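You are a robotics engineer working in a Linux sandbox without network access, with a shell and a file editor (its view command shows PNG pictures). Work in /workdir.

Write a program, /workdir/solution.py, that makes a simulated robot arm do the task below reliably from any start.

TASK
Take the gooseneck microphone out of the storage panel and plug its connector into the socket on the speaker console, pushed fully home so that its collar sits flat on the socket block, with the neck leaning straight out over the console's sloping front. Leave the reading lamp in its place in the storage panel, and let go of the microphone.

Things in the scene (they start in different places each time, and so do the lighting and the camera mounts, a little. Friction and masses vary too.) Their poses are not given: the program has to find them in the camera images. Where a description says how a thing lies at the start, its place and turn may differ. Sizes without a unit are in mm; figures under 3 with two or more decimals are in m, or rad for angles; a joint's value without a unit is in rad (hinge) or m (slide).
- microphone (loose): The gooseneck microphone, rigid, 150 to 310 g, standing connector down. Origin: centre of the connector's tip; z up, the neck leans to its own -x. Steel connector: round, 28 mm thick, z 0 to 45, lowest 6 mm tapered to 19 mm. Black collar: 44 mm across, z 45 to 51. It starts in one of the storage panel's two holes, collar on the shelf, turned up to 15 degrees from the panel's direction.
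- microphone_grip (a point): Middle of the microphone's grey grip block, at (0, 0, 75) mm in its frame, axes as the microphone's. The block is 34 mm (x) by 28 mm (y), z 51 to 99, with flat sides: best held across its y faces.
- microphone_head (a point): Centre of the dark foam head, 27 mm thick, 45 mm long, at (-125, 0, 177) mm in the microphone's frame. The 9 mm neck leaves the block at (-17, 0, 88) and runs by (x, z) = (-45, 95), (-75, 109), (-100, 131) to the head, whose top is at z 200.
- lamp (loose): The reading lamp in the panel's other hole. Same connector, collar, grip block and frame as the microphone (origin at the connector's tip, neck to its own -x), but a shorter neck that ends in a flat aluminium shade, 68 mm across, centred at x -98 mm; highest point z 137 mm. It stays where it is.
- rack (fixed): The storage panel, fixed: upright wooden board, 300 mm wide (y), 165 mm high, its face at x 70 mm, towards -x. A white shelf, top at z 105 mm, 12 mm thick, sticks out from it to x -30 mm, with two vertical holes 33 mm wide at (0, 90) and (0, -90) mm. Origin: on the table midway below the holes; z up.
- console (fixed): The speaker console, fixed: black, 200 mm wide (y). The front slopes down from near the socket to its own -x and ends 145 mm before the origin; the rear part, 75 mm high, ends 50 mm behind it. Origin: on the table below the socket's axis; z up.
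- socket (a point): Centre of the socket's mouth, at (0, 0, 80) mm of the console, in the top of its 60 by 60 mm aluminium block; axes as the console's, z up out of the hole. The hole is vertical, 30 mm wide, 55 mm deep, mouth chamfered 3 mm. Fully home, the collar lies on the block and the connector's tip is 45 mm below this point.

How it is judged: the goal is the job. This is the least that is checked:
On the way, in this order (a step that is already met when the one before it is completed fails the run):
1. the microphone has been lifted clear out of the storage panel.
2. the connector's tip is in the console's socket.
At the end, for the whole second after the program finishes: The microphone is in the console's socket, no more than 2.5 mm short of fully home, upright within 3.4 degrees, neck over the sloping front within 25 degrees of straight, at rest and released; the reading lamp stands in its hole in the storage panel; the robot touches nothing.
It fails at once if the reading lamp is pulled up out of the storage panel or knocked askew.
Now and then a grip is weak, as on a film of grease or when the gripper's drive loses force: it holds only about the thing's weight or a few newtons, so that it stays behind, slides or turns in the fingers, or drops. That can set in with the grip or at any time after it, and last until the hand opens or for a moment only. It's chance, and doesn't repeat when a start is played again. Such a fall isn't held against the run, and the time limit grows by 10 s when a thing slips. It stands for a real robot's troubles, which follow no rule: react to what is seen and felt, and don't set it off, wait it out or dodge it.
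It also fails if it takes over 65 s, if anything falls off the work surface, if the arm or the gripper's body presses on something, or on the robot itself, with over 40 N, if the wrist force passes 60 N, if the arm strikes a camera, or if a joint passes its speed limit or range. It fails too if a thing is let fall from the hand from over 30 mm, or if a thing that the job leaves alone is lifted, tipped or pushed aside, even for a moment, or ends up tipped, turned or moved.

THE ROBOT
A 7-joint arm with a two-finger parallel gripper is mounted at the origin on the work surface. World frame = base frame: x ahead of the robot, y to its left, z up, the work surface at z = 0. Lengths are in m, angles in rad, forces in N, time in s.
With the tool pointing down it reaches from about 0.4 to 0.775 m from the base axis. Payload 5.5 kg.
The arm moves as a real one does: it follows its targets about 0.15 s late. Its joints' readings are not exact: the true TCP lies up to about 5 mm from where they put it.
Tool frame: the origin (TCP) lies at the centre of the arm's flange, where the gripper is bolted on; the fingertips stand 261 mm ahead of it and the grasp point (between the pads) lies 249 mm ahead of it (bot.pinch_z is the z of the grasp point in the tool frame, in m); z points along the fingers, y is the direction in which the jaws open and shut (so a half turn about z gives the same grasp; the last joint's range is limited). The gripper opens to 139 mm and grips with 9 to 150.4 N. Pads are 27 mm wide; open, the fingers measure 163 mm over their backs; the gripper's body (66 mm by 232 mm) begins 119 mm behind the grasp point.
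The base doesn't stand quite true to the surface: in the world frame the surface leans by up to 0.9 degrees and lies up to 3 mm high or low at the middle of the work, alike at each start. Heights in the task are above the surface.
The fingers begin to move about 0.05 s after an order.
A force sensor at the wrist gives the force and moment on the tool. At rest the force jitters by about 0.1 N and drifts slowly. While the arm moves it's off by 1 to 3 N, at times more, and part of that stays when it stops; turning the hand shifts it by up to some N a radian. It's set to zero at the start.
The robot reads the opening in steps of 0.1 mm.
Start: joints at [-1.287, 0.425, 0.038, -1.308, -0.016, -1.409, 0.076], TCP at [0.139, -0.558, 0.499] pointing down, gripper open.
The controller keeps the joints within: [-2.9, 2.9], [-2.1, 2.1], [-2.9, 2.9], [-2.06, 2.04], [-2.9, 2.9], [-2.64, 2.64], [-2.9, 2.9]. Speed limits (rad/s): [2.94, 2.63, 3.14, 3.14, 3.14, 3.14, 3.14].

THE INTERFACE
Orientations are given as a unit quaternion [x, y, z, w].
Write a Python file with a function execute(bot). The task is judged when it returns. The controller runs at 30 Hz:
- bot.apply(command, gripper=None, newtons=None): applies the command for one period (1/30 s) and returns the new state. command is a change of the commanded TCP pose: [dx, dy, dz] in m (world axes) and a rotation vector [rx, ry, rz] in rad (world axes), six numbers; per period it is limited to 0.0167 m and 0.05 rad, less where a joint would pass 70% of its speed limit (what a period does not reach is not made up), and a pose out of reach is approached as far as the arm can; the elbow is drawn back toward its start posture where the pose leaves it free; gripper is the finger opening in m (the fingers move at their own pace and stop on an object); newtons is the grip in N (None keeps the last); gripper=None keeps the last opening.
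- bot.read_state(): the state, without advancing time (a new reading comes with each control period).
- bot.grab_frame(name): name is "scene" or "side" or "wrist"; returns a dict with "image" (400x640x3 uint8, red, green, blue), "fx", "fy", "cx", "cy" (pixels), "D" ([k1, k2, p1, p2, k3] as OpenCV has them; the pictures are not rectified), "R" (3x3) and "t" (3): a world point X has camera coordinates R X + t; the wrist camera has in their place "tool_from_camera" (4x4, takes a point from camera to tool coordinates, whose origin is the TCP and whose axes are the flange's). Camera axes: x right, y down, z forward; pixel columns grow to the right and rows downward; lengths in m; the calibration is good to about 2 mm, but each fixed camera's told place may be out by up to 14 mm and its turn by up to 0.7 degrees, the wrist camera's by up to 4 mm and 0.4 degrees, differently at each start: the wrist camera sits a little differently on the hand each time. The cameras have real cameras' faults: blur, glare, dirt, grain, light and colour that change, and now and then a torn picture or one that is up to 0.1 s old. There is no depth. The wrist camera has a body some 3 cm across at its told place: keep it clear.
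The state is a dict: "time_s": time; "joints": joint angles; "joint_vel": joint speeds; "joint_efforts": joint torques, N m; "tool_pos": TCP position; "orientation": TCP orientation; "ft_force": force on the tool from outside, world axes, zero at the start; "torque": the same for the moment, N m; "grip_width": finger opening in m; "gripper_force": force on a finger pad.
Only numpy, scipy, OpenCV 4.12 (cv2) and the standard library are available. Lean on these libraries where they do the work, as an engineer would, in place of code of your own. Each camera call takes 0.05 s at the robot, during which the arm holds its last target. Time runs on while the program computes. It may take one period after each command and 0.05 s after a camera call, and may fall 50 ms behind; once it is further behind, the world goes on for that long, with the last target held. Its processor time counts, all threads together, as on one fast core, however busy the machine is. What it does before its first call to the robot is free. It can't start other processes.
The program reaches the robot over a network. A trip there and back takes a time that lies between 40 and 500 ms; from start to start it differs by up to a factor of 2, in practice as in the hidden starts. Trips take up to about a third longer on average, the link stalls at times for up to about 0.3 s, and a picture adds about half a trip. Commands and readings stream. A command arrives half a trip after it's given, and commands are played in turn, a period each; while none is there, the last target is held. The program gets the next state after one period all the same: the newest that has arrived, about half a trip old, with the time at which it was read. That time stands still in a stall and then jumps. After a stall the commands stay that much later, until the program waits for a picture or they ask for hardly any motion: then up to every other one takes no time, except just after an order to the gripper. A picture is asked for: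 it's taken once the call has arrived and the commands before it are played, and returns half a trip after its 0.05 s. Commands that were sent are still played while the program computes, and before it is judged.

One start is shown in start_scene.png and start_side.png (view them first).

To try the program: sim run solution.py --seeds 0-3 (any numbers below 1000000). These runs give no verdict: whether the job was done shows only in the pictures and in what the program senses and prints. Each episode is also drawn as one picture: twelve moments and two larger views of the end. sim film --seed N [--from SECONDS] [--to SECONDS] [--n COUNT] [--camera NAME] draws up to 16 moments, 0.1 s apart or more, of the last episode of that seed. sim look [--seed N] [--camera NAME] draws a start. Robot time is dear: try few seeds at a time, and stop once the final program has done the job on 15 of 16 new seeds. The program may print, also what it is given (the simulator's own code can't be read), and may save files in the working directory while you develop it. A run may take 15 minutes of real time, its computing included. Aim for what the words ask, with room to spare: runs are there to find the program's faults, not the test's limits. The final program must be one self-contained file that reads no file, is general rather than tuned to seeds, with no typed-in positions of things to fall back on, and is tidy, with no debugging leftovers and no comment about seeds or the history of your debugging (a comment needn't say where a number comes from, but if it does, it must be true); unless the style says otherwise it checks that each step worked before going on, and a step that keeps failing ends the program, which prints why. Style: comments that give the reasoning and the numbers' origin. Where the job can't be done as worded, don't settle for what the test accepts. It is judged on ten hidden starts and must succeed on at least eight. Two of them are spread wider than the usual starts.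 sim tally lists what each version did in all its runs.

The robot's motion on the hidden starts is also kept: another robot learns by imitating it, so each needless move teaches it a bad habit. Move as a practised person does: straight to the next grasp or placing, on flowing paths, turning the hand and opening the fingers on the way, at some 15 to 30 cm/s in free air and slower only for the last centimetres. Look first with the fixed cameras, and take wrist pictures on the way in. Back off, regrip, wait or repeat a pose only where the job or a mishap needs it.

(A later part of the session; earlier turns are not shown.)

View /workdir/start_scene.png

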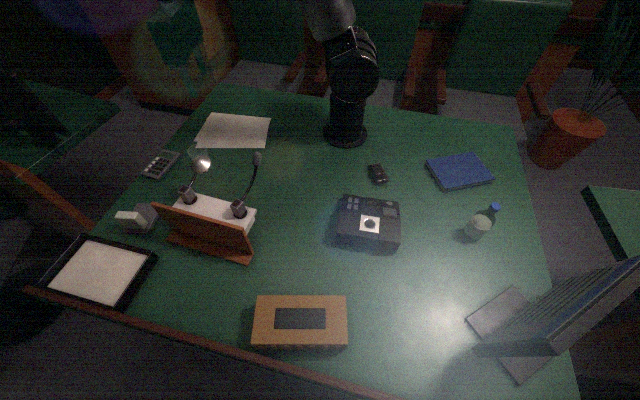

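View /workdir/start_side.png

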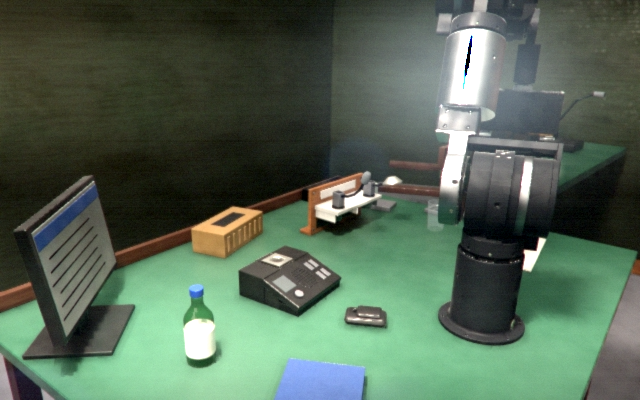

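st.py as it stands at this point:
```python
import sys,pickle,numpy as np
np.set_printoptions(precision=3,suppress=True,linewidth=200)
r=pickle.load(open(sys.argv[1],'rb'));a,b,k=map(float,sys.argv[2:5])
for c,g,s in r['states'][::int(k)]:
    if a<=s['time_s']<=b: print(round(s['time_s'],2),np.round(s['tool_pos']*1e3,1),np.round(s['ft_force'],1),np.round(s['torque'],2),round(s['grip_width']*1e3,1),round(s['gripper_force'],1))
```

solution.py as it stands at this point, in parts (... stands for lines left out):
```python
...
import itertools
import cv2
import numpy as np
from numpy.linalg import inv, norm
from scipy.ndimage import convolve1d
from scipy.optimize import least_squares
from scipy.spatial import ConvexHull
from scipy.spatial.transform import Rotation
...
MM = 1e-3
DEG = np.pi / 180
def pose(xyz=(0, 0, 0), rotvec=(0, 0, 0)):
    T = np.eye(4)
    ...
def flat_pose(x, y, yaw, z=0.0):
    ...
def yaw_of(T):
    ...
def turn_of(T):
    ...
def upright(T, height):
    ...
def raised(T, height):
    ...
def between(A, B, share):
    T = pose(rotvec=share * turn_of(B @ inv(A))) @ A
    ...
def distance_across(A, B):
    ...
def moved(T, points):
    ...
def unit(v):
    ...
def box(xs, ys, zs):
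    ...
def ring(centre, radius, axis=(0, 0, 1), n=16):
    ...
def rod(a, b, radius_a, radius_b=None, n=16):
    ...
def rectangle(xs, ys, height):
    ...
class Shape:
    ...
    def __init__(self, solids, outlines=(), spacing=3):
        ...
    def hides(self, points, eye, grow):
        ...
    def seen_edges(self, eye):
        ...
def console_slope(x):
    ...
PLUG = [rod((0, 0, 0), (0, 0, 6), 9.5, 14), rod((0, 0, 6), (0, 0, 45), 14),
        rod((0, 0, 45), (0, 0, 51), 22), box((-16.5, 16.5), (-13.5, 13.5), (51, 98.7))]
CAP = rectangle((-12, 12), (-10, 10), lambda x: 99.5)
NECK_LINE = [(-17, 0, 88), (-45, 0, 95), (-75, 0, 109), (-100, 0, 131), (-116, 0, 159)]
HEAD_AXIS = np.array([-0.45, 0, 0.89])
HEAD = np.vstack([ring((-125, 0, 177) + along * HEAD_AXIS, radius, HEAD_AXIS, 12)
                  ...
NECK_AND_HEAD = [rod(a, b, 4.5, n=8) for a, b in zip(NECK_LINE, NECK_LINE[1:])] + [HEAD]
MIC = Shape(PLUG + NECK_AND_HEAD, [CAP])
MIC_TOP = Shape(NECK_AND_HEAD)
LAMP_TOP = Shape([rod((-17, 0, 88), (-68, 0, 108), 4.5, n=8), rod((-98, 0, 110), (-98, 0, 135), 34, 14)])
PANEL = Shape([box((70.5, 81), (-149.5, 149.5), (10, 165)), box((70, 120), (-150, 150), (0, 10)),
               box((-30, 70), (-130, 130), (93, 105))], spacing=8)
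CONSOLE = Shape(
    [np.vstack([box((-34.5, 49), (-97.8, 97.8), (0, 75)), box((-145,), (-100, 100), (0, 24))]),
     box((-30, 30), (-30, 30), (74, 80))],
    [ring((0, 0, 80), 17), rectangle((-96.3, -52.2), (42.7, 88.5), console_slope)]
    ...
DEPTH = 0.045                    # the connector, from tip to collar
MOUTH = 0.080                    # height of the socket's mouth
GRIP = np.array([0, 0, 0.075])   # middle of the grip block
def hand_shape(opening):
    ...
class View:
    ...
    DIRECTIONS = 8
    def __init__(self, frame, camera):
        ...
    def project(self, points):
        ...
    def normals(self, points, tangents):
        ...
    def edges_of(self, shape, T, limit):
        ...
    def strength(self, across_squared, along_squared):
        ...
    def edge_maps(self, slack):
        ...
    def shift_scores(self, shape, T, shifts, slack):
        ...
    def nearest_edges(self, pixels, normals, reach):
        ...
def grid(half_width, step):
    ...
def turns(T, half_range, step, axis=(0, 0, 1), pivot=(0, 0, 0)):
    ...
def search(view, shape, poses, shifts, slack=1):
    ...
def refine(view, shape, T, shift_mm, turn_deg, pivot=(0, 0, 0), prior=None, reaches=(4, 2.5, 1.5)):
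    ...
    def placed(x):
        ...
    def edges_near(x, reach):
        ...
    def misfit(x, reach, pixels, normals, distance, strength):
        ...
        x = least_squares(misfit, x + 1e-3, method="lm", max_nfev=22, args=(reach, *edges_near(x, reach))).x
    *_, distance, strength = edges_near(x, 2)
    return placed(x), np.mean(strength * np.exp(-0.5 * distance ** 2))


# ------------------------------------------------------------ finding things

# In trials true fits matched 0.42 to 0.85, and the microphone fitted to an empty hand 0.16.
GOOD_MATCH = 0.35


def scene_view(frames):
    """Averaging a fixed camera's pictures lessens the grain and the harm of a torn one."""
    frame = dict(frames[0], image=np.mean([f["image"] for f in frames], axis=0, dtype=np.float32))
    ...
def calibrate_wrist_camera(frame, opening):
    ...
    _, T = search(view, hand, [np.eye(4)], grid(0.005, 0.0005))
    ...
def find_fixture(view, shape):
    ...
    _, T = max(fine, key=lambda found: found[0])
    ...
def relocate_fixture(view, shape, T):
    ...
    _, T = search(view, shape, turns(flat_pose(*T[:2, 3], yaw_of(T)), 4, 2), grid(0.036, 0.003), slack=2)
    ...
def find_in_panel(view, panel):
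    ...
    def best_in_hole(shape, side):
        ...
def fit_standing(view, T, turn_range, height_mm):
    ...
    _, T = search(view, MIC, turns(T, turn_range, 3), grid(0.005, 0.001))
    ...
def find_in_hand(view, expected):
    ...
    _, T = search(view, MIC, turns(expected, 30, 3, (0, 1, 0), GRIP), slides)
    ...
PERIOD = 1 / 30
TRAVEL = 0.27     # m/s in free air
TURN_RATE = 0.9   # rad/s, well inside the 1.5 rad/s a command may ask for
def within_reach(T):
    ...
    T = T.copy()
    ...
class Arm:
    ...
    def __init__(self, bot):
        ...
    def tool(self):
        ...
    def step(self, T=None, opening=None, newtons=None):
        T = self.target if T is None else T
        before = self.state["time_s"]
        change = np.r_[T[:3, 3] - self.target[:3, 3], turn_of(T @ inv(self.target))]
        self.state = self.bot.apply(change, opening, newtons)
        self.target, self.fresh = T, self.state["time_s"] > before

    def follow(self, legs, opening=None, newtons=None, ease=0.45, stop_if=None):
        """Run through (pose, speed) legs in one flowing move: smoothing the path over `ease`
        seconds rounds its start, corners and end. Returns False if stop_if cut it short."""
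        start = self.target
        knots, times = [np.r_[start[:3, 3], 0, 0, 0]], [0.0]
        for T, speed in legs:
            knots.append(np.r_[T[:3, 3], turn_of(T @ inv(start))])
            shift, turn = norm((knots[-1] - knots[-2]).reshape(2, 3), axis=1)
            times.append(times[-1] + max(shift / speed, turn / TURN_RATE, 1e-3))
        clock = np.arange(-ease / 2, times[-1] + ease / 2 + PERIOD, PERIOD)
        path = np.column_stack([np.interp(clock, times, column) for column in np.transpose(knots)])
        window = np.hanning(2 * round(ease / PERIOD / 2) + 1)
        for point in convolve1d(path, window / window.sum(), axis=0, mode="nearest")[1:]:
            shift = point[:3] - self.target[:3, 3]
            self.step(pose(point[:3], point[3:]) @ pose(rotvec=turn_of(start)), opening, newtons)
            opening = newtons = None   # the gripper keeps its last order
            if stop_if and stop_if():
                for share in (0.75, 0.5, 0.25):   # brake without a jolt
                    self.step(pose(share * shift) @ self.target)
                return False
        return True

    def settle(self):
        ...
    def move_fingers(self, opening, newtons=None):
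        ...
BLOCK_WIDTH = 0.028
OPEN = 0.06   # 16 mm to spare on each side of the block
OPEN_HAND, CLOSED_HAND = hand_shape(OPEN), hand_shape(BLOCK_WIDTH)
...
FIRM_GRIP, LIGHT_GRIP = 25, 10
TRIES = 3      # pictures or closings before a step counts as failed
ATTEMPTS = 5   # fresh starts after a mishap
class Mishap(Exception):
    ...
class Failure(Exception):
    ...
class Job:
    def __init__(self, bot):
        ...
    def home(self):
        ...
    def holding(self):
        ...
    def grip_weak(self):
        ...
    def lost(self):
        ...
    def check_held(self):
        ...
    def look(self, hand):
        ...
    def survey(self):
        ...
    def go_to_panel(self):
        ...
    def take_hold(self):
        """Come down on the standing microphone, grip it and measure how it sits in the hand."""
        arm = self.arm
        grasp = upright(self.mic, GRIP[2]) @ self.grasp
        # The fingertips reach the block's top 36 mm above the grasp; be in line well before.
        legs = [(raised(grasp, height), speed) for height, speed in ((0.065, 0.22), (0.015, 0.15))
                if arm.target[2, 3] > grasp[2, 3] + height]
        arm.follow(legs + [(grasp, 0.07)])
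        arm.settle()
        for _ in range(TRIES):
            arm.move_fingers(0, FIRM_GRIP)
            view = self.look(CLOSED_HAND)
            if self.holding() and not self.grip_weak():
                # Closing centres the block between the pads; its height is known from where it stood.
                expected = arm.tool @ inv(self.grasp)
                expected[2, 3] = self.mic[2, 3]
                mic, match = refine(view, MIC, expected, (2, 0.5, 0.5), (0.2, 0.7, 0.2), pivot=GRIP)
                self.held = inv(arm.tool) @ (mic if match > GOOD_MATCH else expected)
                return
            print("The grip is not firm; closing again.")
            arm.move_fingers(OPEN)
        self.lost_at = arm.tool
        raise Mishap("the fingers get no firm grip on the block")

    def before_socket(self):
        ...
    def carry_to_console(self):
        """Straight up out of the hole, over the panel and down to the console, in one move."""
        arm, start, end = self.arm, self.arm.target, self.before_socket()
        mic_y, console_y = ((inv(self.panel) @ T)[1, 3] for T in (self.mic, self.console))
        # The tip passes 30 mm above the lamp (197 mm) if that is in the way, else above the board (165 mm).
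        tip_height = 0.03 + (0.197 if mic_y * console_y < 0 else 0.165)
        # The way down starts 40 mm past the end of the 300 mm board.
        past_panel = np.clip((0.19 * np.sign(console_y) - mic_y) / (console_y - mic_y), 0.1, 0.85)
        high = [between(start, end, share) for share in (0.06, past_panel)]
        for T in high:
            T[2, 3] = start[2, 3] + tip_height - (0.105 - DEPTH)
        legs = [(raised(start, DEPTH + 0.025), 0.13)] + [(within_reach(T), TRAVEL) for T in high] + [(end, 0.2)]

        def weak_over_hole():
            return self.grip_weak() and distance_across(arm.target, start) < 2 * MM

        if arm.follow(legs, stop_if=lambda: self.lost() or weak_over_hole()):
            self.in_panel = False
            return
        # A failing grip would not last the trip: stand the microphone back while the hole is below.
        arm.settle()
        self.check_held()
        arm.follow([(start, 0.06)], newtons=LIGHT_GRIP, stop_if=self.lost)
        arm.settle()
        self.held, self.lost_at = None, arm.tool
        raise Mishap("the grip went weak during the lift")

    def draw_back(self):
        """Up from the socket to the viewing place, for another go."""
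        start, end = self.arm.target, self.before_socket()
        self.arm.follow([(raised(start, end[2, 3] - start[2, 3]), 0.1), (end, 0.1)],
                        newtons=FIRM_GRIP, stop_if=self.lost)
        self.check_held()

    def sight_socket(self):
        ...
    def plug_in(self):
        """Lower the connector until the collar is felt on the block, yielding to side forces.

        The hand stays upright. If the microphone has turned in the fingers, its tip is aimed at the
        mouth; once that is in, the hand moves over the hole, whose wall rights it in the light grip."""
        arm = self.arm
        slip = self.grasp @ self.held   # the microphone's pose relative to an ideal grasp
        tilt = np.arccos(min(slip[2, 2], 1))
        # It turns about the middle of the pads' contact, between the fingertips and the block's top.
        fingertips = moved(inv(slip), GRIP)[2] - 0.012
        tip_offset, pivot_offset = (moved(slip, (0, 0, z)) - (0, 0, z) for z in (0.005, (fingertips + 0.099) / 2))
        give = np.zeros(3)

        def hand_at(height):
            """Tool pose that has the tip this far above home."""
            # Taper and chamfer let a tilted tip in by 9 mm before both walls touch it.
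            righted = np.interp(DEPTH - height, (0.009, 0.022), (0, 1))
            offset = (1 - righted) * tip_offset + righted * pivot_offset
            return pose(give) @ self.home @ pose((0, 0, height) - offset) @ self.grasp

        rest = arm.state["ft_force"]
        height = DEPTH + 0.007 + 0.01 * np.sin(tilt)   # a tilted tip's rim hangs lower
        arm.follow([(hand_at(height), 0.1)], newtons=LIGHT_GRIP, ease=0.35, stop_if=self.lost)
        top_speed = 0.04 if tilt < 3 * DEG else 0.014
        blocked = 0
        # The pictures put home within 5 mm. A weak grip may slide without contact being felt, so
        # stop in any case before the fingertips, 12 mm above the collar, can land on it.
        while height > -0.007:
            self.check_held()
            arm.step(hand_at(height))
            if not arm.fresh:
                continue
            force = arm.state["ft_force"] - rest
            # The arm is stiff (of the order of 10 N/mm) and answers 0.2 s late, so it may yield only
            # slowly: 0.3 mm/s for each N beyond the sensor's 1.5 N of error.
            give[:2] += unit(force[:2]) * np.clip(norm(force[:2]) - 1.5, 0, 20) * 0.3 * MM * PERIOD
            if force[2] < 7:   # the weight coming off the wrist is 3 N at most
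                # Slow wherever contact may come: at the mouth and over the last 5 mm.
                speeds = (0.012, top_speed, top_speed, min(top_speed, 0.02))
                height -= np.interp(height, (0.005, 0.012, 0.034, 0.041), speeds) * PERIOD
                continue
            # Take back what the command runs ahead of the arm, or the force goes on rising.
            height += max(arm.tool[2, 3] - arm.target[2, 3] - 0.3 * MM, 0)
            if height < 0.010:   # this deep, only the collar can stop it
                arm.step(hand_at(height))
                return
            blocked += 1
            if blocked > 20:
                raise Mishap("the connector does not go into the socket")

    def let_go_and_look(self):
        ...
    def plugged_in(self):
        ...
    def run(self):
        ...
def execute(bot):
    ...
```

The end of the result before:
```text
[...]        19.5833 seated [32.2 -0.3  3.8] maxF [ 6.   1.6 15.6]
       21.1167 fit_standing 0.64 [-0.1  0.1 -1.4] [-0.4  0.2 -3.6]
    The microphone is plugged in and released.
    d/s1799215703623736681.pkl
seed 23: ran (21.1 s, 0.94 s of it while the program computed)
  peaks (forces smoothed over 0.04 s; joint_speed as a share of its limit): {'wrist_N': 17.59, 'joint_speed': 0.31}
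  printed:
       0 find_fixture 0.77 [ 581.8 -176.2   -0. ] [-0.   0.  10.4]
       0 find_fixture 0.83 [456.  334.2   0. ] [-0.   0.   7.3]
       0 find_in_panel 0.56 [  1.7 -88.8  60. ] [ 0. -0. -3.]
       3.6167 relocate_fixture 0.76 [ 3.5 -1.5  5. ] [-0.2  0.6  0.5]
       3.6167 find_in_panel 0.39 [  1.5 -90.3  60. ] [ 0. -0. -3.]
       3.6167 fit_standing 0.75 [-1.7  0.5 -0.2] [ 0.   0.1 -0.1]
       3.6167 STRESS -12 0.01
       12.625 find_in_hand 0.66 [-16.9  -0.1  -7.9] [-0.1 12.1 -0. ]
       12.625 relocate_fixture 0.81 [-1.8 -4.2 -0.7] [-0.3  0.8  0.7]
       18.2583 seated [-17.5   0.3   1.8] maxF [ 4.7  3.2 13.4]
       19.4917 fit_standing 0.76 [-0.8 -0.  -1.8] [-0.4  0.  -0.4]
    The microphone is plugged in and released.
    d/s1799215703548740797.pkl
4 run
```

```bash
cd /workdir; cat > stress2.py <<'E'
_ss=Job.sight_socket;_gw=Job.grip_weak;_lo=Job.lost
def _s(self):
    _ss(self)
    if not getattr(self,'done',0) and MODE in('off5','off13','yaw'):
        self.done=1;self.true=self.console
        self.console=self.console@{'off5':pose((.003,.004,0)),'off13':pose((.011,-.011,0)),'yaw':pose(rotvec=(0,0,.4))}[MODE]
Job.sight_socket=_s
_lg=Job.let_go_and_look
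def _l(self):
    if MODE=='yaw' and self.done==1: self.console=self.true;self.done=2
    _lg(self)
Job.let_go_and_look=_l
def _g(self):
    if MODE=='weak' and not getattr(self,'done',0) and self.held is not None and self.arm.tool[2,3]>(self.mic@self.grasp)[2,3]+.015: self.done=1;return True
    return _gw(self)
Job.grip_weak=_g
def _o(self):
    if MODE=='lost' and not getattr(self,'done',0) and self.held is not None and self.arm.tool[2,3]>(self.mic@self.grasp)[2,3]+.001: self.done=1;self.arm.step(None,.04)
    return _lo(self)
Job.lost=_o
E
i=24; for m in off5 off13 yaw weak lost; do (cat dev.py stress2.py; echo "MODE='$m'") > dev2.py; echo == $m; sim run dev2.py --seeds $i | grep -v -e drawn -e find_fixture -e find_in_panel; i=$((i+1)); done
cat > t8.py <<'E'
import pickle,glob
exec(open('solution.py').read())
o=[]
for fn in sorted(glob.glob('d/r*')):
    r=pickle.load(open(fn,'rb'))
    for im,K,cam,items in r['notes']:
        if len(items)==2 and items[1][0]=='CONSOLE' and items[0][1][2,3]>.08:
            v=View(dict(image=im,fx=K[0,0],fy=K[1,1],cx=K[0,2],cy=K[1,2],D=[0]*5),cam);v.blockers=[(CONSOLE,items[1][1]),(MIC,items[0][1])]
            o.append(round(fit_standing(v,items[1][1]@pose((0,0,.035)),45,3)[1],2))
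print('absent-mic matches',np.array(o))
E
python3 t8.py
```

```text
== off5
seed 24: ran (15.87 s, 0.86 s of it while the program computed)
  peaks (forces smoothed over 0.04 s; joint_speed as a share of its limit): {'wrist_N': 17.02, 'joint_speed': 0.2}
  printed:
       3.9 relocate_fixture 0.77 [-5.5 -4.3  5.3] [-0.2  0.3 -0. ]
       3.9 fit_standing 0.75 [ 0.4  1.1 -0.1] [-0.2  0.2  0.5]
       9.3833 find_in_hand 0.66 [-0.8  0.1 -0.1] [-0.   0.3 -0. ]
       9.3833 relocate_fixture 0.75 [-5.7 -6.1 -2. ] [-0.1  0.9  0.4]
       13.0417 seated [-2.4 -1.5  3.4] maxF [ 5.5  5.7 18.2]
       14.3083 fit_standing 0.71 [-3.6 -3.3  0.5] [-0.3  0.1 -0.2]
    The microphone is plugged in and released.
    d/s1799215742924756246.pkl
1 run
== off13
seed 25: ran (22.98 s, 1.09 s of it while the program computed)
  peaks (forces smoothed over 0.04 s; joint_speed as a share of its limit): {'wrist_N': 19.01, 'joint_speed': 0.22}
  printed:
       5.1583 relocate_fixture 0.78 [-3.3  3.5  0.7] [-0.1  0.3  0.7]
       5.1583 fit_standing 0.68 [-1.3 -3.3 -0.1] [-0.3 -0.2 -1.3]
       11.6 find_in_hand 0.64 [ 0.4 -0.6 -0.1] [-0.  -0.2 -0. ]
       11.6 relocate_fixture 0.84 [5.8 2.3 3.7] [-0.1  0.4  0.3]
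    Mishap: the connector does not go into the socket.
       16.5167 find_in_hand 0.68 [-2.6  0.3  8.5] [0.1 0.7 0. ]
       16.5167 relocate_fixture 0.68 [-15.   10.7  -1.7] [-0.3  0.7 -0.3]
       20.1417 seated [-1.1 -0.3 -2.2] maxF [ 3.9  3.2 18.2]
       21.4417 fit_standing 0.75 [ 1.   0.8 -0.1] [-0.1 -0.1 -0.3]
    The microphone is plugged in and released.
    d/s1799215767346677127.pkl
1 run
== yaw
seed 26: stopped at 8.19 s: the program stopped with an error, or used up its computing time (8.19 s, 0.68 s of it while the program computed)
  peaks (forces smoothed over 0.04 s; joint_speed as a share of its limit): {'wrist_N': 20.01, 'joint_speed': 0.15}
  printed:
    Traceback (most recent call last):
      File "/workdir/dev2.py", line 805, in execute
        try: _execute(_Bot(bot))
             ~~~~~~~~^^^^^^^^^^^
      File "/workdir/dev2.py", line 772, in execute
        Job(bot).run()
        ~~~~~~~~~~~~^^
      File "/workdir/dev2.py", line 764, in run
        self.let_go_and_look()
        ~~~~~~~~~~~~~~~~~~~~^^
      File "/workdir/dev2.py", line 817, in _l
        if MODE=='yaw' and self.done==1: self.console=self.true;self.done=2
                           ^^^^^^^^^
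    AttributeError: 'Job' object has no attribute 'done'
       4.3083 relocate_fixture 0.75 [-8.1 -3.5  1.3] [-0.   0.4 -0.3]
       4.3083 fit_standing 0.78 [ 2.2  0.9 -0. ] [-0.3 -0.1  1.2]
    Mishap: the grip went weak during the lift.
    d/s1799215780292434722.pkl
1 run
== weak
seed 27: ran (20.72 s, 0.98 s of it while the program computed)
  peaks (forces smoothed over 0.04 s; joint_speed as a share of its limit): {'wrist_N': 15.95, 'joint_speed': 0.19}
  printed:
       3.4 relocate_fixture 0.79 [-11.8  -9.8   6.3] [-0.   0.5  0.1]
       3.4 fit_standing 0.77 [ 1.3  1.6 -0.1] [-0.1 -0.2  1.1]
    Mishap: the grip went weak during the lift.
       8.725 fit_standing 0.76 [ 0.8 -0.3 -1.9] [-0.3 -0.1 -0.9]
       14.3333 find_in_hand 0.76 [ 0.7 -0.5 -0.1] [-0.2 -0.4 -0.1]
       14.3333 relocate_fixture 0.72 [-14.   -8.7   1.9] [-0.   0.4  0.5]
       17.775 seated [-0.  -0.3 -1.4] maxF [ 3.2  1.9 13.2]
       19.175 fit_standing 0.7 [ 0.1 -0.5 -0.5] [-0.5 -0.1 -1.1]
    The microphone is plugged in and released.
    d/s1799215808028061957.pkl
1 run
== lost
seed 28: ran (21.66 s, 1.23 s of it while the program computed)
  peaks (forces smoothed over 0.04 s; joint_speed as a share of its limit): {'wrist_N': 20.97, 'joint_speed': 0.22}
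  printed:
       5.475 relocate_fixture 0.69 [  4.4 -17.2   0.3] [-0.3 -0.   0.3]
       5.475 fit_standing 0.54 [-1.5 -1.2 -0.1] [-0.1 -0.1 -0.3]
    Mishap: the microphone slipped out of the fingers.
       9.8417 fit_standing 0.64 [-0.4 -1.1 -0.9] [-0.4 -0.2 -0.6]
       15.5833 find_in_hand 0.55 [ 1.6 -0.5 -0.7] [-0.  -0.9 -0. ]
       15.5833 relocate_fixture 0.77 [  1.3 -14.6   3.8] [-0.2  0.5 -0.2]
       18.8833 seated [-0.2 -0.2  0.7] maxF [ 4.5  2.4 16.7]
       20.1167 fit_standing 0.69 [-0.3  0.7 -0.2] [-0.3 -0.  -0.1]
    The microphone is plugged in and released.
    d/s1799215831933714190.pkl
1 run
absent-mic matches [0.17 0.22 0.15 0.23 0.18 0.21 0.2  0.16 0.22 0.24 0.17 0.21 0.26 0.22
 0.21 0.19 0.22 0.21]
```

```bash
cd /workdir; python3 st.py d/s1799215780292434722.pkl 6.4 8.3 2; python3 - <<'E'
s=open('solution.py').read()
old=s[s.index("        arm.follow([(start, 0.06)]"):s.index("    def draw_back")]
s=s.replace(old,'''        arm.follow([(start, 0.06)], newtons=LIGHT_GRIP, stop_if=self.lost)
        arm.settle()
        self.check_held()
        arm.move_fingers(OPEN)
        self.take_hold()
        raise Mishap("the grip went weak during the lift and was renewed")

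''')
s=s.replace('''        self.lost_at = arm.tool
        raise Mishap("the fingers get no firm''','''        self.held, self.lost_at = None, arm.tool
        raise Mishap("the fingers get no firm''')
s=s.replace("and the microphone fitted to an empty hand 0.16.","and the microphone fitted to an empty hand or socket\n# at most 0.26.")
open('solution.py','w').write(s)
E
sed -i "s/self.done==1/getattr(self,'done',0)==1/" stress2.py; cat solution.py dev_tail.py > dev.py
i=26; for m in yaw weak; do (cat dev.py stress2.py; echo "MODE='$m'") > dev2.py; echo == $m; sim run dev2.py --seeds $i | grep -v -e drawn -e find_fixture -e find_in_panel; i=$((i+3)); done
```

```text
6.42 [595.9  31.7 386.3] [0.2 0.2 0. ] [-0.01  0.   -0.02] 48.2 0.0
6.49 [596.   31.7 386.2] [ 0.1  0.1 -0. ] [ 0.   -0.01 -0.02] 30.6 0.0
6.56 [596.   31.7 386.2] [-1.   0.4  3.1] [-0.07  0.3  -0.01] 28.0 24.9
6.74 [596.2  31.7 386.2] [-1.3  0.1  4. ] [-0.07  0.36 -0.03] 28.0 24.9
6.81 [596.2  31.8 386.2] [-1.  -0.2  3.9] [-0.2   0.34 -0.01] 28.0 24.9
6.88 [596.2  31.7 386.2] [-0.5 -0.2  1. ] [-0.19  0.12 -0.  ] 28.0 24.9
6.93 [596.2  31.7 386.3] [-0.1  0.  -2. ] [-0.01 -0.   -0.  ] 28.0 24.9
7.01 [596.3  31.7 387. ] [ 0.2 -0.  -2. ] [ 0.01 -0.01 -0.01] 28.0 16.7
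7.08 [596.3  31.8 388.6] [ 0.8 -0.2 -2.4] [-0.02 -0.03 -0.  ] 28.0 15.9
7.14 [596.3  31.8 391.8] [ 0.7  0.3 -2.2] [-0.01  0.01 -0.  ] 27.9 25.0
7.21 [596.5  31.8 396.2] [-0.1  0.9 -1.5] [ 0.02 -0.01  0.  ] 27.9 25.0
7.28 [596.5  31.8 399.7] [ 0.  -0.5 -1.1] [-0.02 -0.03  0.  ] 27.9 25.0
7.34 [596.4  31.8 401.4] [ 0.1 -0.1 -1.4] [-0.   -0.    0.02] 27.9 25.0
7.41 [596.2  31.8 402. ] [-0.2  0.1 -1.8] [-0.01  0.01 -0.01] 27.9 25.0
7.47 [596.   31.8 402.3] [-0.2 -0.  -2. ] [ 0.01  0.01 -0.01] 28.0 10.0
7.54 [596.   31.8 402.7] [-0.2 -0.1 -1.6] [-0.01  0.    0.01] 28.0 10.0
7.61 [596.   31.8 402.7] [ 0.1 -0.1 -1.6] [-0.01 -0.04  0.01] 28.0 10.0
7.67 [596.   31.7 402.2] [ 0.2  0.2 -1.6] [-0.01 -0.03 -0.01] 28.0 10.0
7.74 [595.8  31.7 401.4] [-0.8  0.3 -1.9] [-0.02  0.11  0.01] 28.0 10.0
7.81 [596.2  31.7 400.1] [ 0.6  0.6 -1.4] [-0.02 -0.04 -0.  ] 28.0 10.0
7.88 [596.4  31.7 397.7] [ 0.7  0.8 -1.3] [-0.02 -0.01  0.  ] 28.0 10.0
7.94 [596.3  31.7 394.4] [ 0.1  0.  -2.8] [-0.01  0.01 -0.  ] 28.0 10.0
8.01 [596.2  31.7 391. ] [ 0.5  0.1 -2.9] [-0.02  0.01  0.01] 28.0 10.0
8.07 [596.4  31.9 388.9] [-2.   2.5 19.4] [ 0.57  0.68 -0.  ] 28.0 10.0
8.14 [596.5  32.  388.1] [-3.6  2.3 19.9] [ 0.56  0.9  -0.01] 28.0 10.0
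== yaw
seed 26: ran (24.45 s, 1.12 s of it while the program computed)
  peaks (forces smoothed over 0.04 s; joint_speed as a share of its limit): {'wrist_N': 19.84, 'joint_speed': 0.26}
  printed:
       4.1667 relocate_fixture 0.75 [-8.1 -3.5  1.3] [-0.   0.4 -0.3]
       4.1667 fit_standing 0.78 [ 2.2  0.9 -0. ] [-0.3 -0.1  1.2]
       9.0 find_in_hand 0.71 [-0.5  0.1 -0.1] [ 0.1  0.5 -0.1]
       9.0 relocate_fixture 0.7 [-7.3 -8.4  2.7] [-0.   0.4 -0.7]
       12.4167 seated [-1.3 -0.3  0.3] maxF [ 3.6  1.9 19.9]
       14.0167 fit_standing 0.67 [-0.1  0.2 -0.3] [-0.1  0.1 22.2]
       18.1083 find_in_hand 0.52 [-0.2 -0.   0. ] [ 0.   0.4 -0. ]
       18.1083 relocate_fixture 0.59 [ 0.1 -0.8  1.4] [-0.2 -0.2 -0.2]
       21.675 seated [-0.9  0.1 -1.7] maxF [ 3.7  2.8 17. ]
       22.9083 fit_standing 0.75 [-0.2  0.3 -1.2] [-0.1  0.2 -0.5]
    The microphone is plugged in and released.
    d/s1799215876542727733.pkl
1 run
== weak
seed 29: ran (21.07 s, 1.12 s of it while the program computed)
  peaks (forces smoothed over 0.04 s; joint_speed as a share of its limit): {'wrist_N': 17.8, 'joint_speed': 0.16}
  printed:
       4.5833 relocate_fixture 0.68 [-17.2   7.4   0.6] [-0.1  0.1  0.2]
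       4.5833 fit_standing 0.69 [ 0.5  3.1 -0. ] [-0.4  0.   1.9]
    Mishap: the grip went weak during the lift and was renewed.
       14.75 find_in_hand 0.56 [ 0.4 -0.2  0.3] [-0.1 -0.1 -0. ]
       14.75 relocate_fixture 0.62 [-10.7  14.2   5.3] [-0.1 -0.  -0.2]
       18.175 seated [-1.2 -0.1 -1.1] maxF [ 4.2  3.3 18.5]
       19.475 fit_standing 0.67 [-0.6 -0.1 -2.5] [-0.2  0.   1.2]
    The microphone is plugged in and released.
    d/s1799215900037866509.pkl
1 run
```

```bash
cd /workdir; python3 - <<'E'
s=open('solution.py').read()
s=s.replace('''        def weak_over_hole():
            return self.grip_weak() and distance_across(arm.target, start) < 2 * MM
''','''        def weak_in_hole():
            # Braking adds 7 mm, which leaves the 45 mm connector still guided by the hole.
            return self.grip_weak() and arm.target[2, 3] - start[2, 3] < 0.035 and distance_across(arm.target, start) < 0.01
''').replace("weak_over_hole()","weak_in_hole()").replace("A failing grip would not last the trip: stand the microphone back while the hole is below.","A failing grip may not last the trip: let the microphone back down and grip it afresh.")
s=s.replace('''            return self.grip_weak() and arm.target[2, 3] - start[2, 3] < 0.035 and distance_across(arm.target, start) < 0.01''','''            return self.grip_weak() and norm((arm.target - start)[:3, 3]) < 0.035''')
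open('solution.py','w').write(s)
import pickle,numpy as np,cv2
im=np.full((600,1500,3),255,'u1')
for k,fn in enumerate(['d/s1799215681874840833.pkl','d/s1799215683340039422.pkl']):
    S=[s for c,g,s in pickle.load(open(fn,'rb'))['states']];t,i=np.unique([s['time_s'] for s in S],return_index=True);p=np.array([s['tool_pos'] for s in S])[i]
    v=np.linalg.norm(np.gradient(p,t,axis=0),axis=1);w=np.array([s['grip_width'] for s in S])[i]
    for y,c in((v*800,(255,0,0)),((p[:,2]-.33)*1000,(0,0,255)),(w*1000,(0,150,0))): cv2.polylines(im,[np.c_[t*95,290+300*k-y].astype('i4')],False,c,1,cv2.LINE_AA)
for x in range(16): cv2.putText(im,str(x),(x*95,299),0,.4,(0,0,0))
cv2.imwrite('z.png',im)
E
ls -t pics | head -3
```

View /workdir/z.png

```text
film_56_29.png
film_55_26.png
film_54_28.png
```

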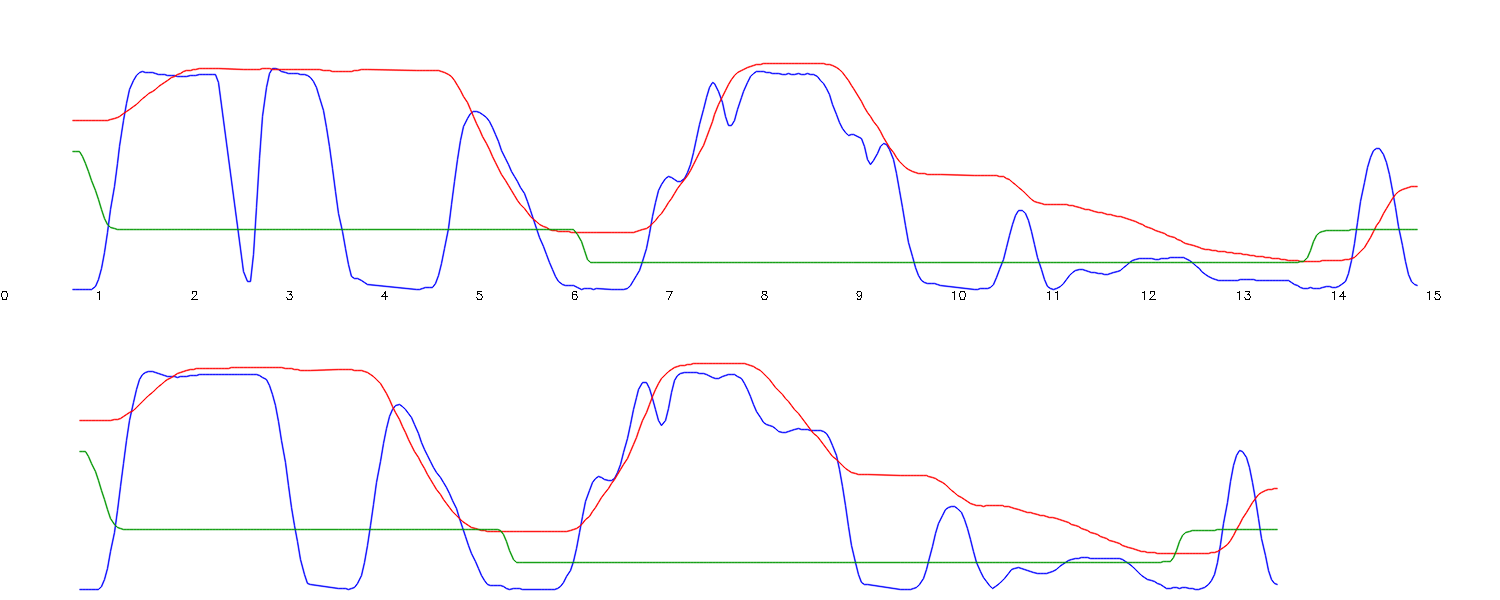

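```bash
cd /workdir; python3 - <<'E'
s=open('solution.py').read()
s=s.replace("ease=0.45, stop_if=None):","ease=0.45, stop_if=None, run_on=False):")
s=s.replace('''seconds rounds its start, corners and end. Returns False if stop_if cut it short."""''','''seconds rounds its start, corners and end. With run_on it ends still moving, for the caller
        to continue. Returns False if stop_if cut it short."""''')
s=s.replace("times[-1] + ease / 2 + PERIOD, PERIOD)","times[-1] + (0 if run_on else ease / 2 + PERIOD), PERIOD)")
s=s.replace('''        height = DEPTH + 0.007 + 0.01 * np.sin(tilt)   # a tilted tip's rim hangs lower
        arm.follow([(hand_at(height), 0.1)], newtons=LIGHT_GRIP, ease=0.35, stop_if=self.lost)
''','''        height = DEPTH + 0.005 + 0.01 * np.sin(tilt)   # just above the mouth; a tilted tip's rim hangs lower
        arm.follow([(hand_at(height + 0.006), 0.1), (hand_at(height), 0.035)],
                   newtons=LIGHT_GRIP, ease=0.35, stop_if=self.lost, run_on=True)
''')
open('solution.py','w').write(s)
E
python3 -m pyflakes solution.py 2>/dev/null; awk 'length>120' solution.py; sim run solution.py --seeds 100-107 | tee f1.txt
```

```text
seed 100: ran (20.13 s, 0.64 s of it while the program computed)
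  peaks (forces smoothed over 0.04 s; joint_speed as a share of its limit): {'wrist_N': 20.49, 'joint_speed': 0.21}
  printed:
    Mishap: the grip went weak during the lift and was renewed.
    The microphone is plugged in and released.
seed 101: ran (15.64 s, 0.68 s of it while the program computed)
  peaks (forces smoothed over 0.04 s; joint_speed as a share of its limit): {'wrist_N': 15.88, 'joint_speed': 0.15}
  printed:
    The microphone is plugged in and released.
seed 102: ran (17.36 s, 0.72 s of it while the program computed)
  peaks (forces smoothed over 0.04 s; joint_speed as a share of its limit): {'wrist_N': 19.11, 'joint_speed': 0.19}
  printed:
    The microphone is plugged in and released.
seed 103: ran (15.58 s, 0.66 s of it while the program computed)
  peaks (forces smoothed over 0.04 s; joint_speed as a share of its limit): {'wrist_N': 18.0, 'joint_speed': 0.15}
  printed:
    The microphone is plugged in and released.
seed 104: ran (16.92 s, 0.79 s of it while the program computed)
  peaks (forces smoothed over 0.04 s; joint_speed as a share of its limit): {'wrist_N': 17.48, 'joint_speed': 0.17}
  printed:
    The microphone is plugged in and released.
seed 105: ran (16.76 s, 0.67 s of it while the program computed)
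  peaks (forces smoothed over 0.04 s; joint_speed as a share of its limit): {'wrist_N': 18.96, 'joint_speed': 0.17}
  printed:
    The microphone is plugged in and released.
seed 106: ran (16.37 s, 0.78 s of it while the program computed)
  peaks (forces smoothed over 0.04 s; joint_speed as a share of its limit): {'wrist_N': 21.31, 'joint_speed': 0.21}
  printed:
    The microphone is plugged in and released.
seed 107: ran (16.93 s, 0.75 s of it while the program computed)
  peaks (forces smoothed over 0.04 s; joint_speed as a share of its limit): {'wrist_N': 17.59, 'joint_speed': 0.23}
  printed:
    The microphone is plugged in and released.
seed 100 drawn, picture: /workdir/pics/film_64_100.png
seed 101 drawn, picture: /workdir/pics/film_64_101.png
seed 102 drawn, picture: /workdir/pics/film_64_102.png
seed 103 drawn, picture: /workdir/pics/film_64_103.png
seed 104 drawn, picture: /workdir/pics/film_64_104.png
seed 105 drawn, picture: /workdir/pics/film_64_105.png
seed 106 drawn, picture: /workdir/pics/film_64_106.png
seed 107 drawn, picture: /workdir/pics/film_64_107.png
8 run
```

```bash
cd /workdir; sim run solution.py --seeds 108-115 | grep -v drawn | tee f2.txt; python3 - <<'E'
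import cv2,glob,numpy as np
ims=[cv2.resize(cv2.imread(sorted(glob.glob(f'pics/film_*_{s}.png'))[-1])[675:],None,fx=.55,fy=.55,interpolation=cv2.INTER_AREA) for s in range(100,116)]
ims+=[ims[0]*0]*2
cv2.imwrite('z.png',np.vstack([np.hstack(ims[i:i+3]) for i in range(0,18,3)]))
E
sim tally | tail -4
```

View /workdir/z.png

View /workdir/pics/film_64_100.png

```text
seed 108: ran (17.4 s, 0.84 s of it while the program computed)
  peaks (forces smoothed over 0.04 s; joint_speed as a share of its limit): {'wrist_N': 18.68, 'joint_speed': 0.2}
  printed:
    The microphone is plugged in and released.
seed 109: ran (15.26 s, 0.82 s of it while the program computed)
  peaks (forces smoothed over 0.04 s; joint_speed as a share of its limit): {'wrist_N': 15.67, 'joint_speed': 0.16}
  printed:
    The microphone is plugged in and released.
seed 110: ran (15.88 s, 0.89 s of it while the program computed)
  peaks (forces smoothed over 0.04 s; joint_speed as a share of its limit): {'wrist_N': 19.82, 'joint_speed': 0.16}
  printed:
    The microphone is plugged in and released.
seed 111: ran (15.79 s, 0.81 s of it while the program computed)
  peaks (forces smoothed over 0.04 s; joint_speed as a share of its limit): {'wrist_N': 18.57, 'joint_speed': 0.19}
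  printed:
    The microphone is plugged in and released.
seed 112: ran (17.48 s, 0.81 s of it while the program computed)
  peaks (forces smoothed over 0.04 s; joint_speed as a share of its limit): {'wrist_N': 17.95, 'joint_speed': 0.18}
  printed:
    The grip is not firm; closing again.
    The microphone is plugged in and released.
seed 113: ran (17.49 s, 0.81 s of it while the program computed)
  peaks (forces smoothed over 0.04 s; joint_speed as a share of its limit): {'wrist_N': 17.62, 'joint_speed': 0.18}
  printed:
    The microphone is plugged in and released.
seed 114: ran (17.1 s, 0.78 s of it while the program computed)
  peaks (forces smoothed over 0.04 s; joint_speed as a share of its limit): {'wrist_N': 21.24, 'joint_speed': 0.18}
  printed:
    The microphone is plugged in and released.
seed 115: ran (15.9 s, 0.88 s of it while the program computed)
  peaks (forces smoothed over 0.04 s; joint_speed as a share of its limit): {'wrist_N': 17.03, 'joint_speed': 0.18}
  printed:
    The microphone is plugged in and released.
8 run
version 12, dev2.py: 1 runs, on seeds 28; peak wrist force 21 N, highest fall 1 mm, largest shift of a thing to be left alone 0 mm
version 13, dev2.py: 1 runs, on seeds 26; peak wrist force 20 N, highest fall 0 mm, largest shift of a thing to be left alone 0 mm
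version 14, dev2.py: 1 runs, on seeds 29; peak wrist force 18 N, highest fall 0 mm, largest shift of a thing to be left alone 0 mm
version 15, solution.py as it stands: 16 runs, on seeds 100-115; peak wrist force 21 N, highest fall 0 mm, largest shift of a thing to be left alone 0 mm
```

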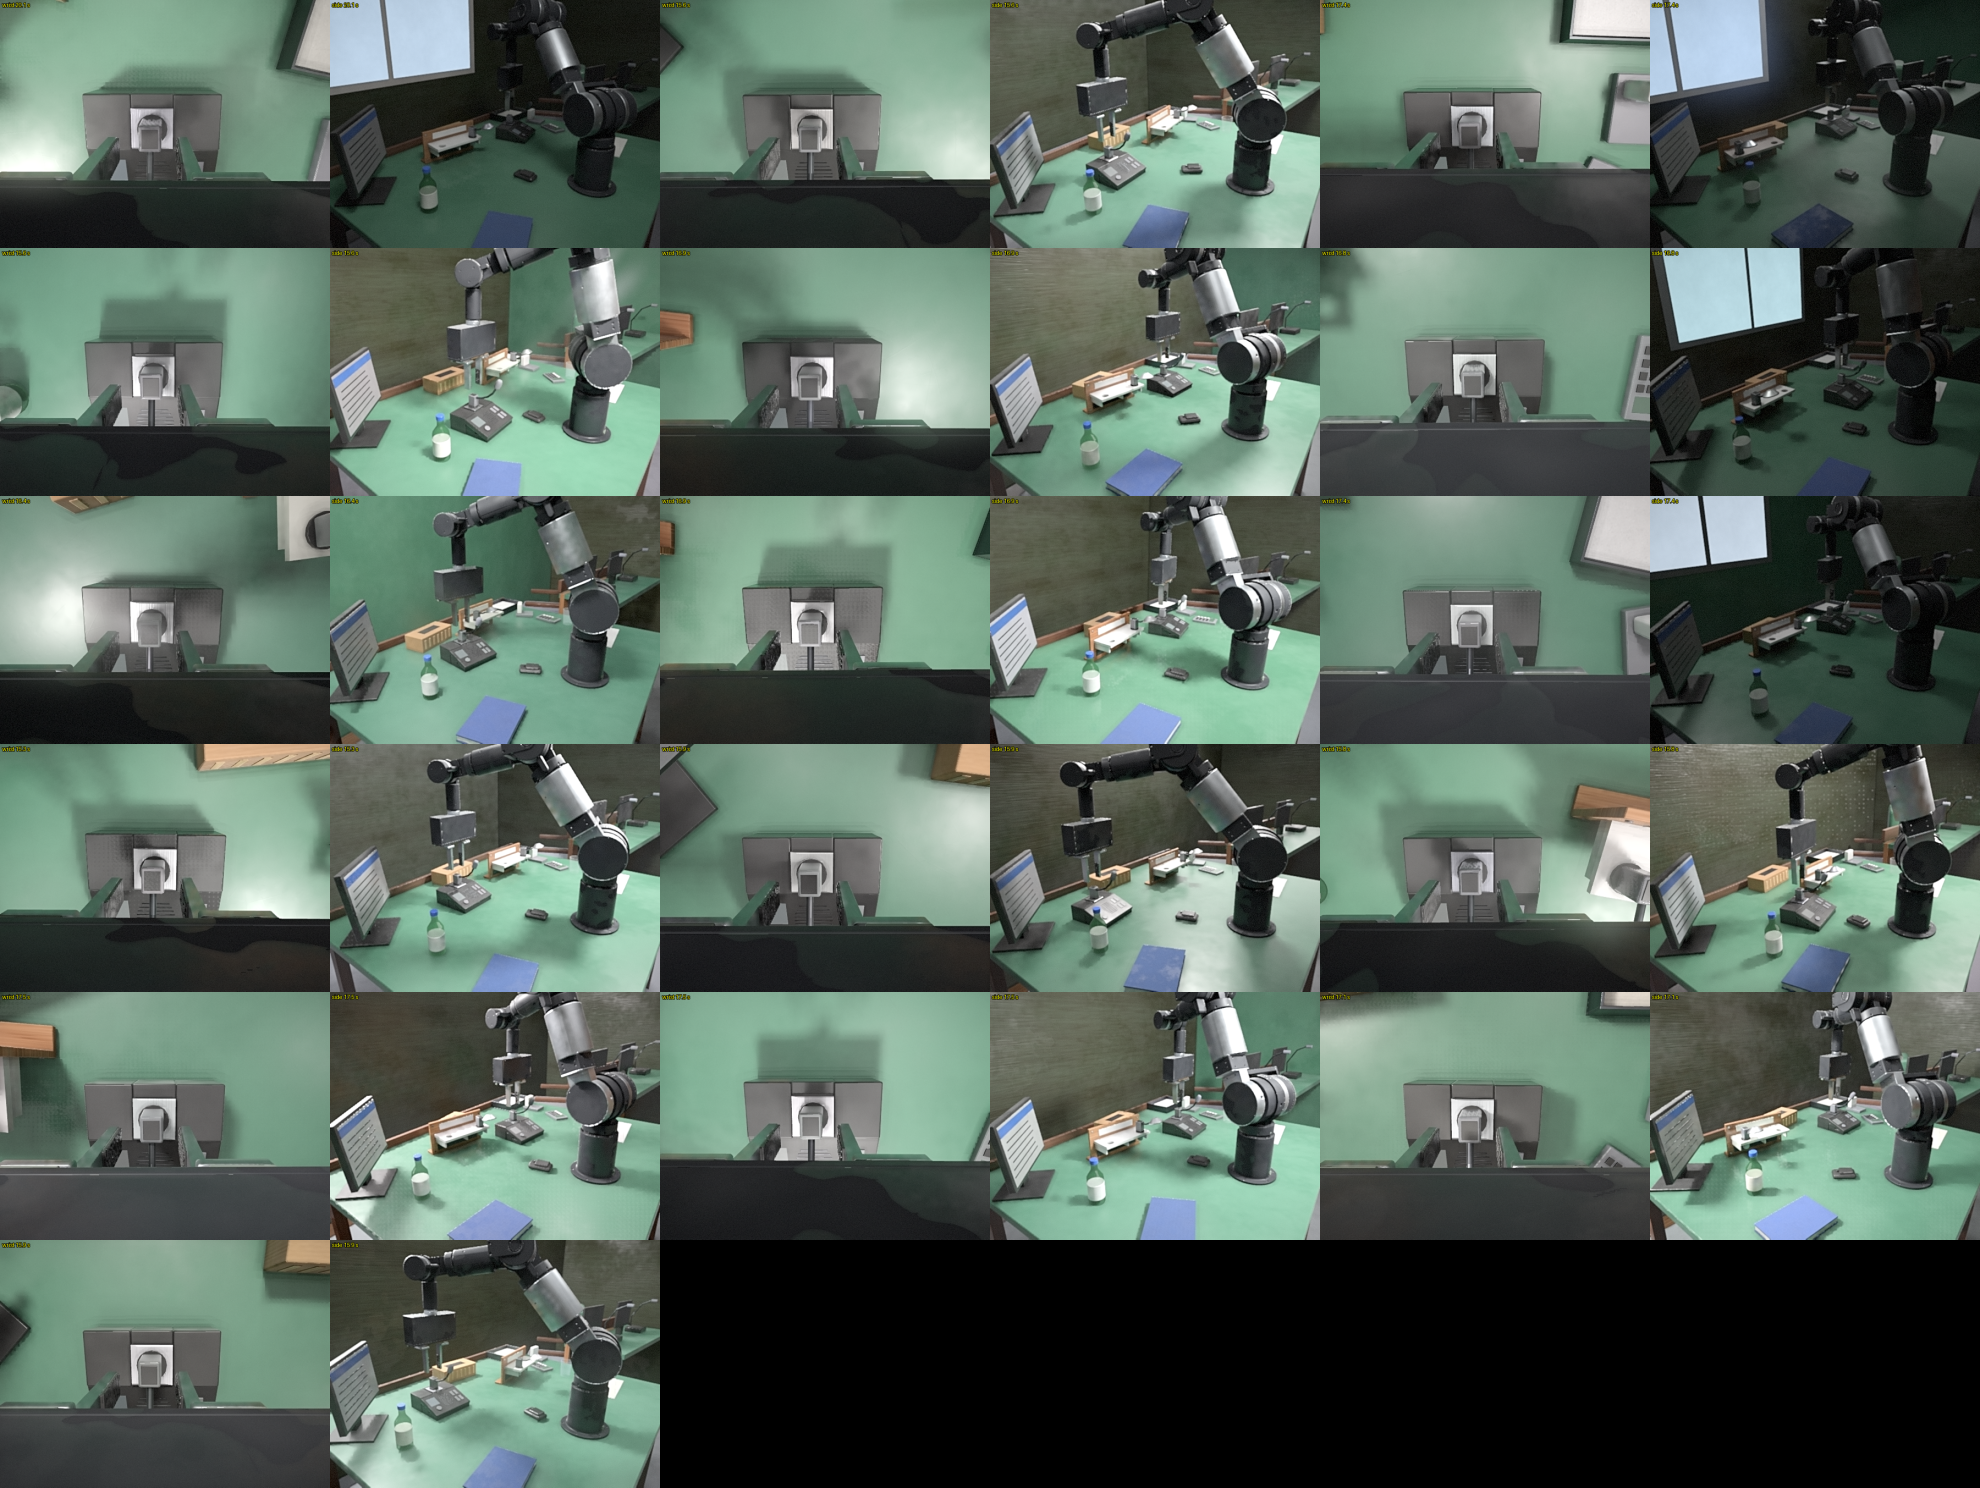

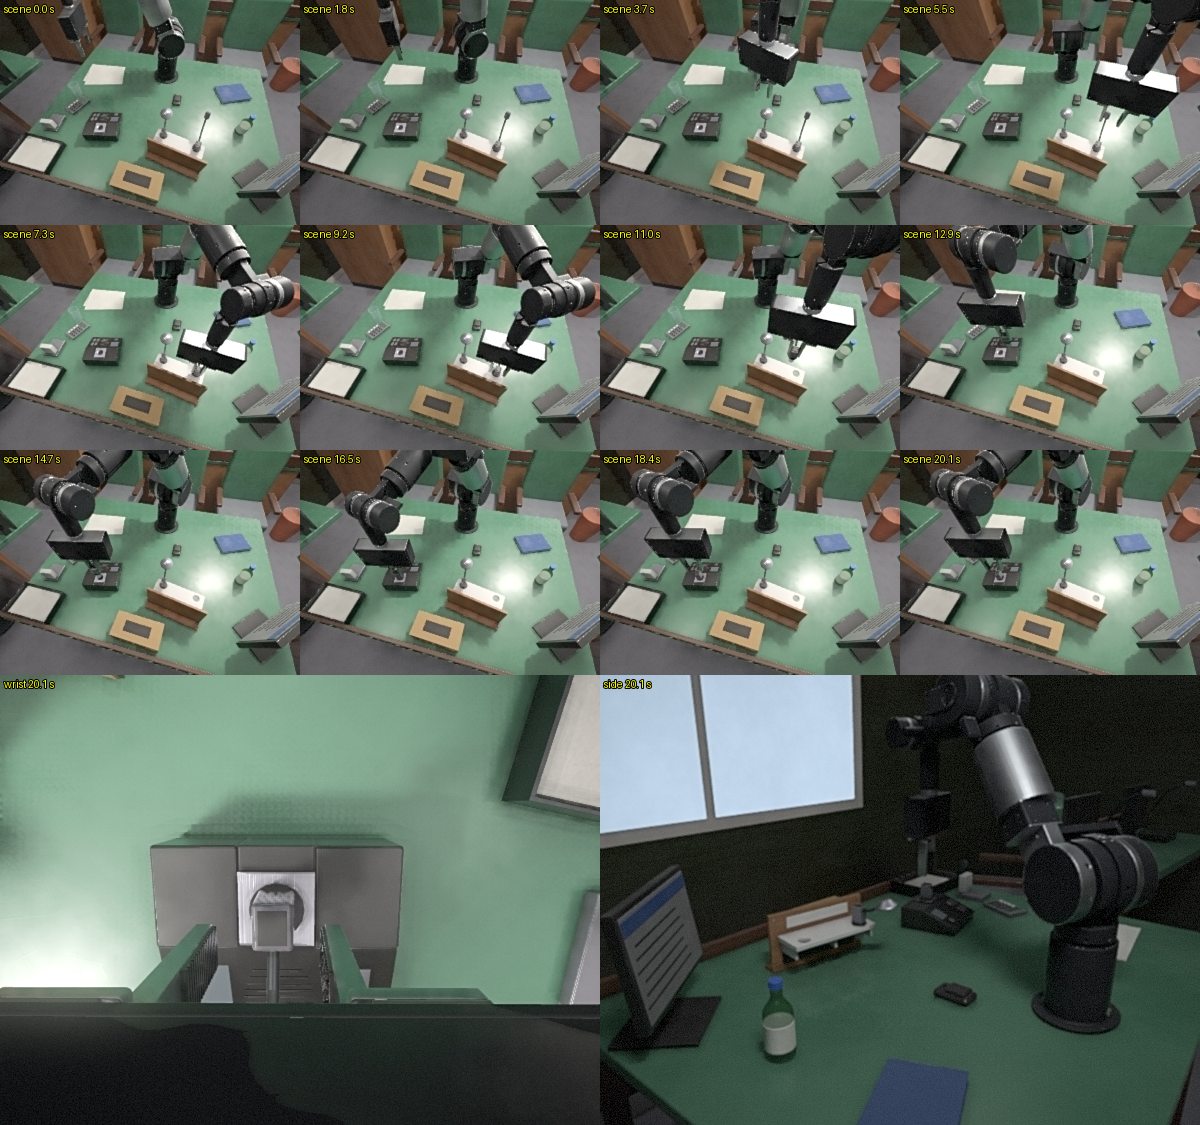

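```bash
cd /workdir; python3 - <<'E'
import cv2,glob,numpy as np
o=[]
for s,(x,y) in ((103,(880,960)),(114,(890,900)),(110,(810,935))):
    im=cv2.imread(sorted(glob.glob(f'pics/film_*_{s}.png'))[-1]);o.append(cv2.resize(im[y-60:y+60,x-60:x+60],None,fx=5,fy=5,interpolation=cv2.INTER_CUBIC))
cv2.imwrite('/tmp/z.png',np.hstack(o))
E
mkdir -p scratch; mv t*.py vis.py per.py ctl.py dev*.py stress*.py probe.py ex.py mont.py st.py shownotes.py m_*.png z.png *.txt d __pycache__ scratch/ 2>/dev/null; ls; sim tally | tail -1
```

View /tmp/z.png

```text
pics
scratch
solution.py
start_scene.png
start_side.png
version 15, solution.py as it stands: 16 runs, on seeds 100-115; peak wrist force 21 N, highest fall 0 mm, largest shift of a thing to be left alone 0 mm
```

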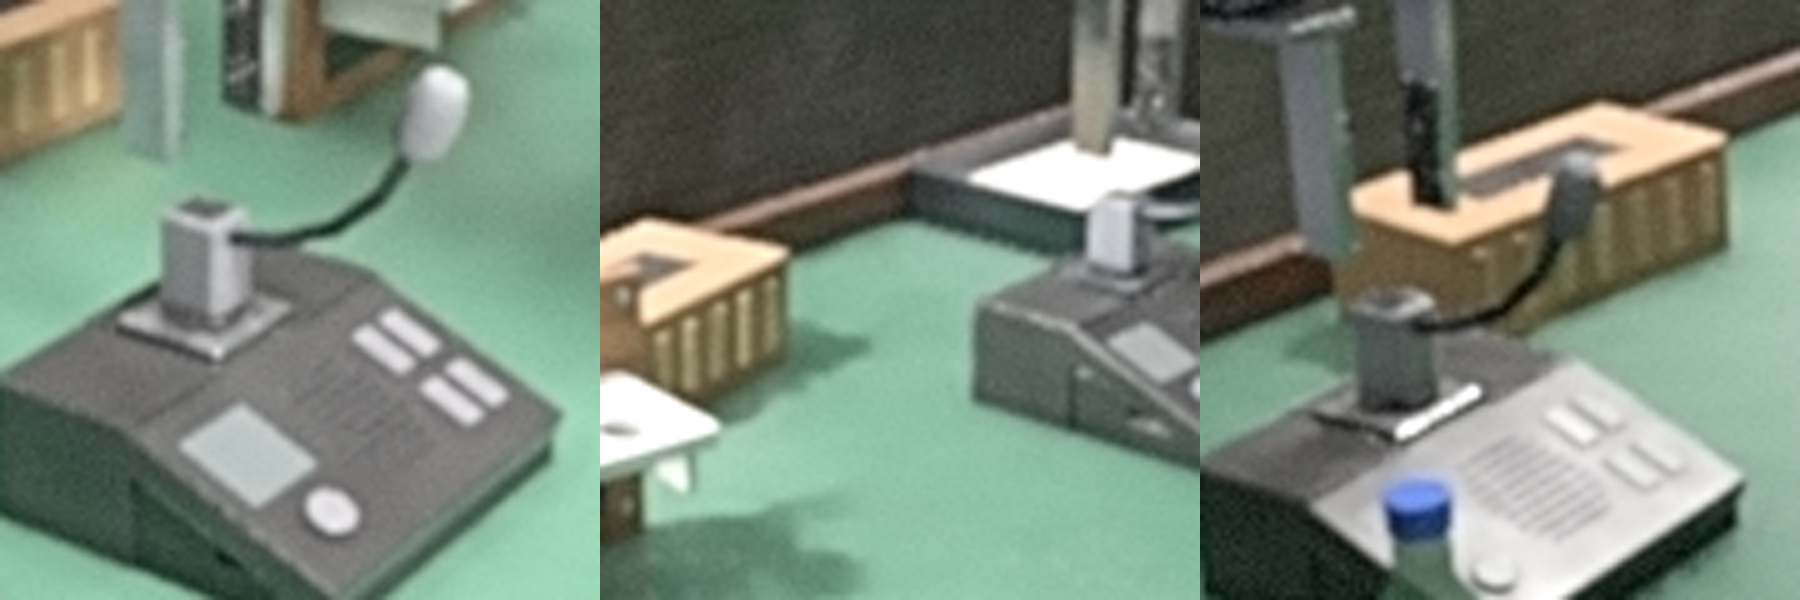

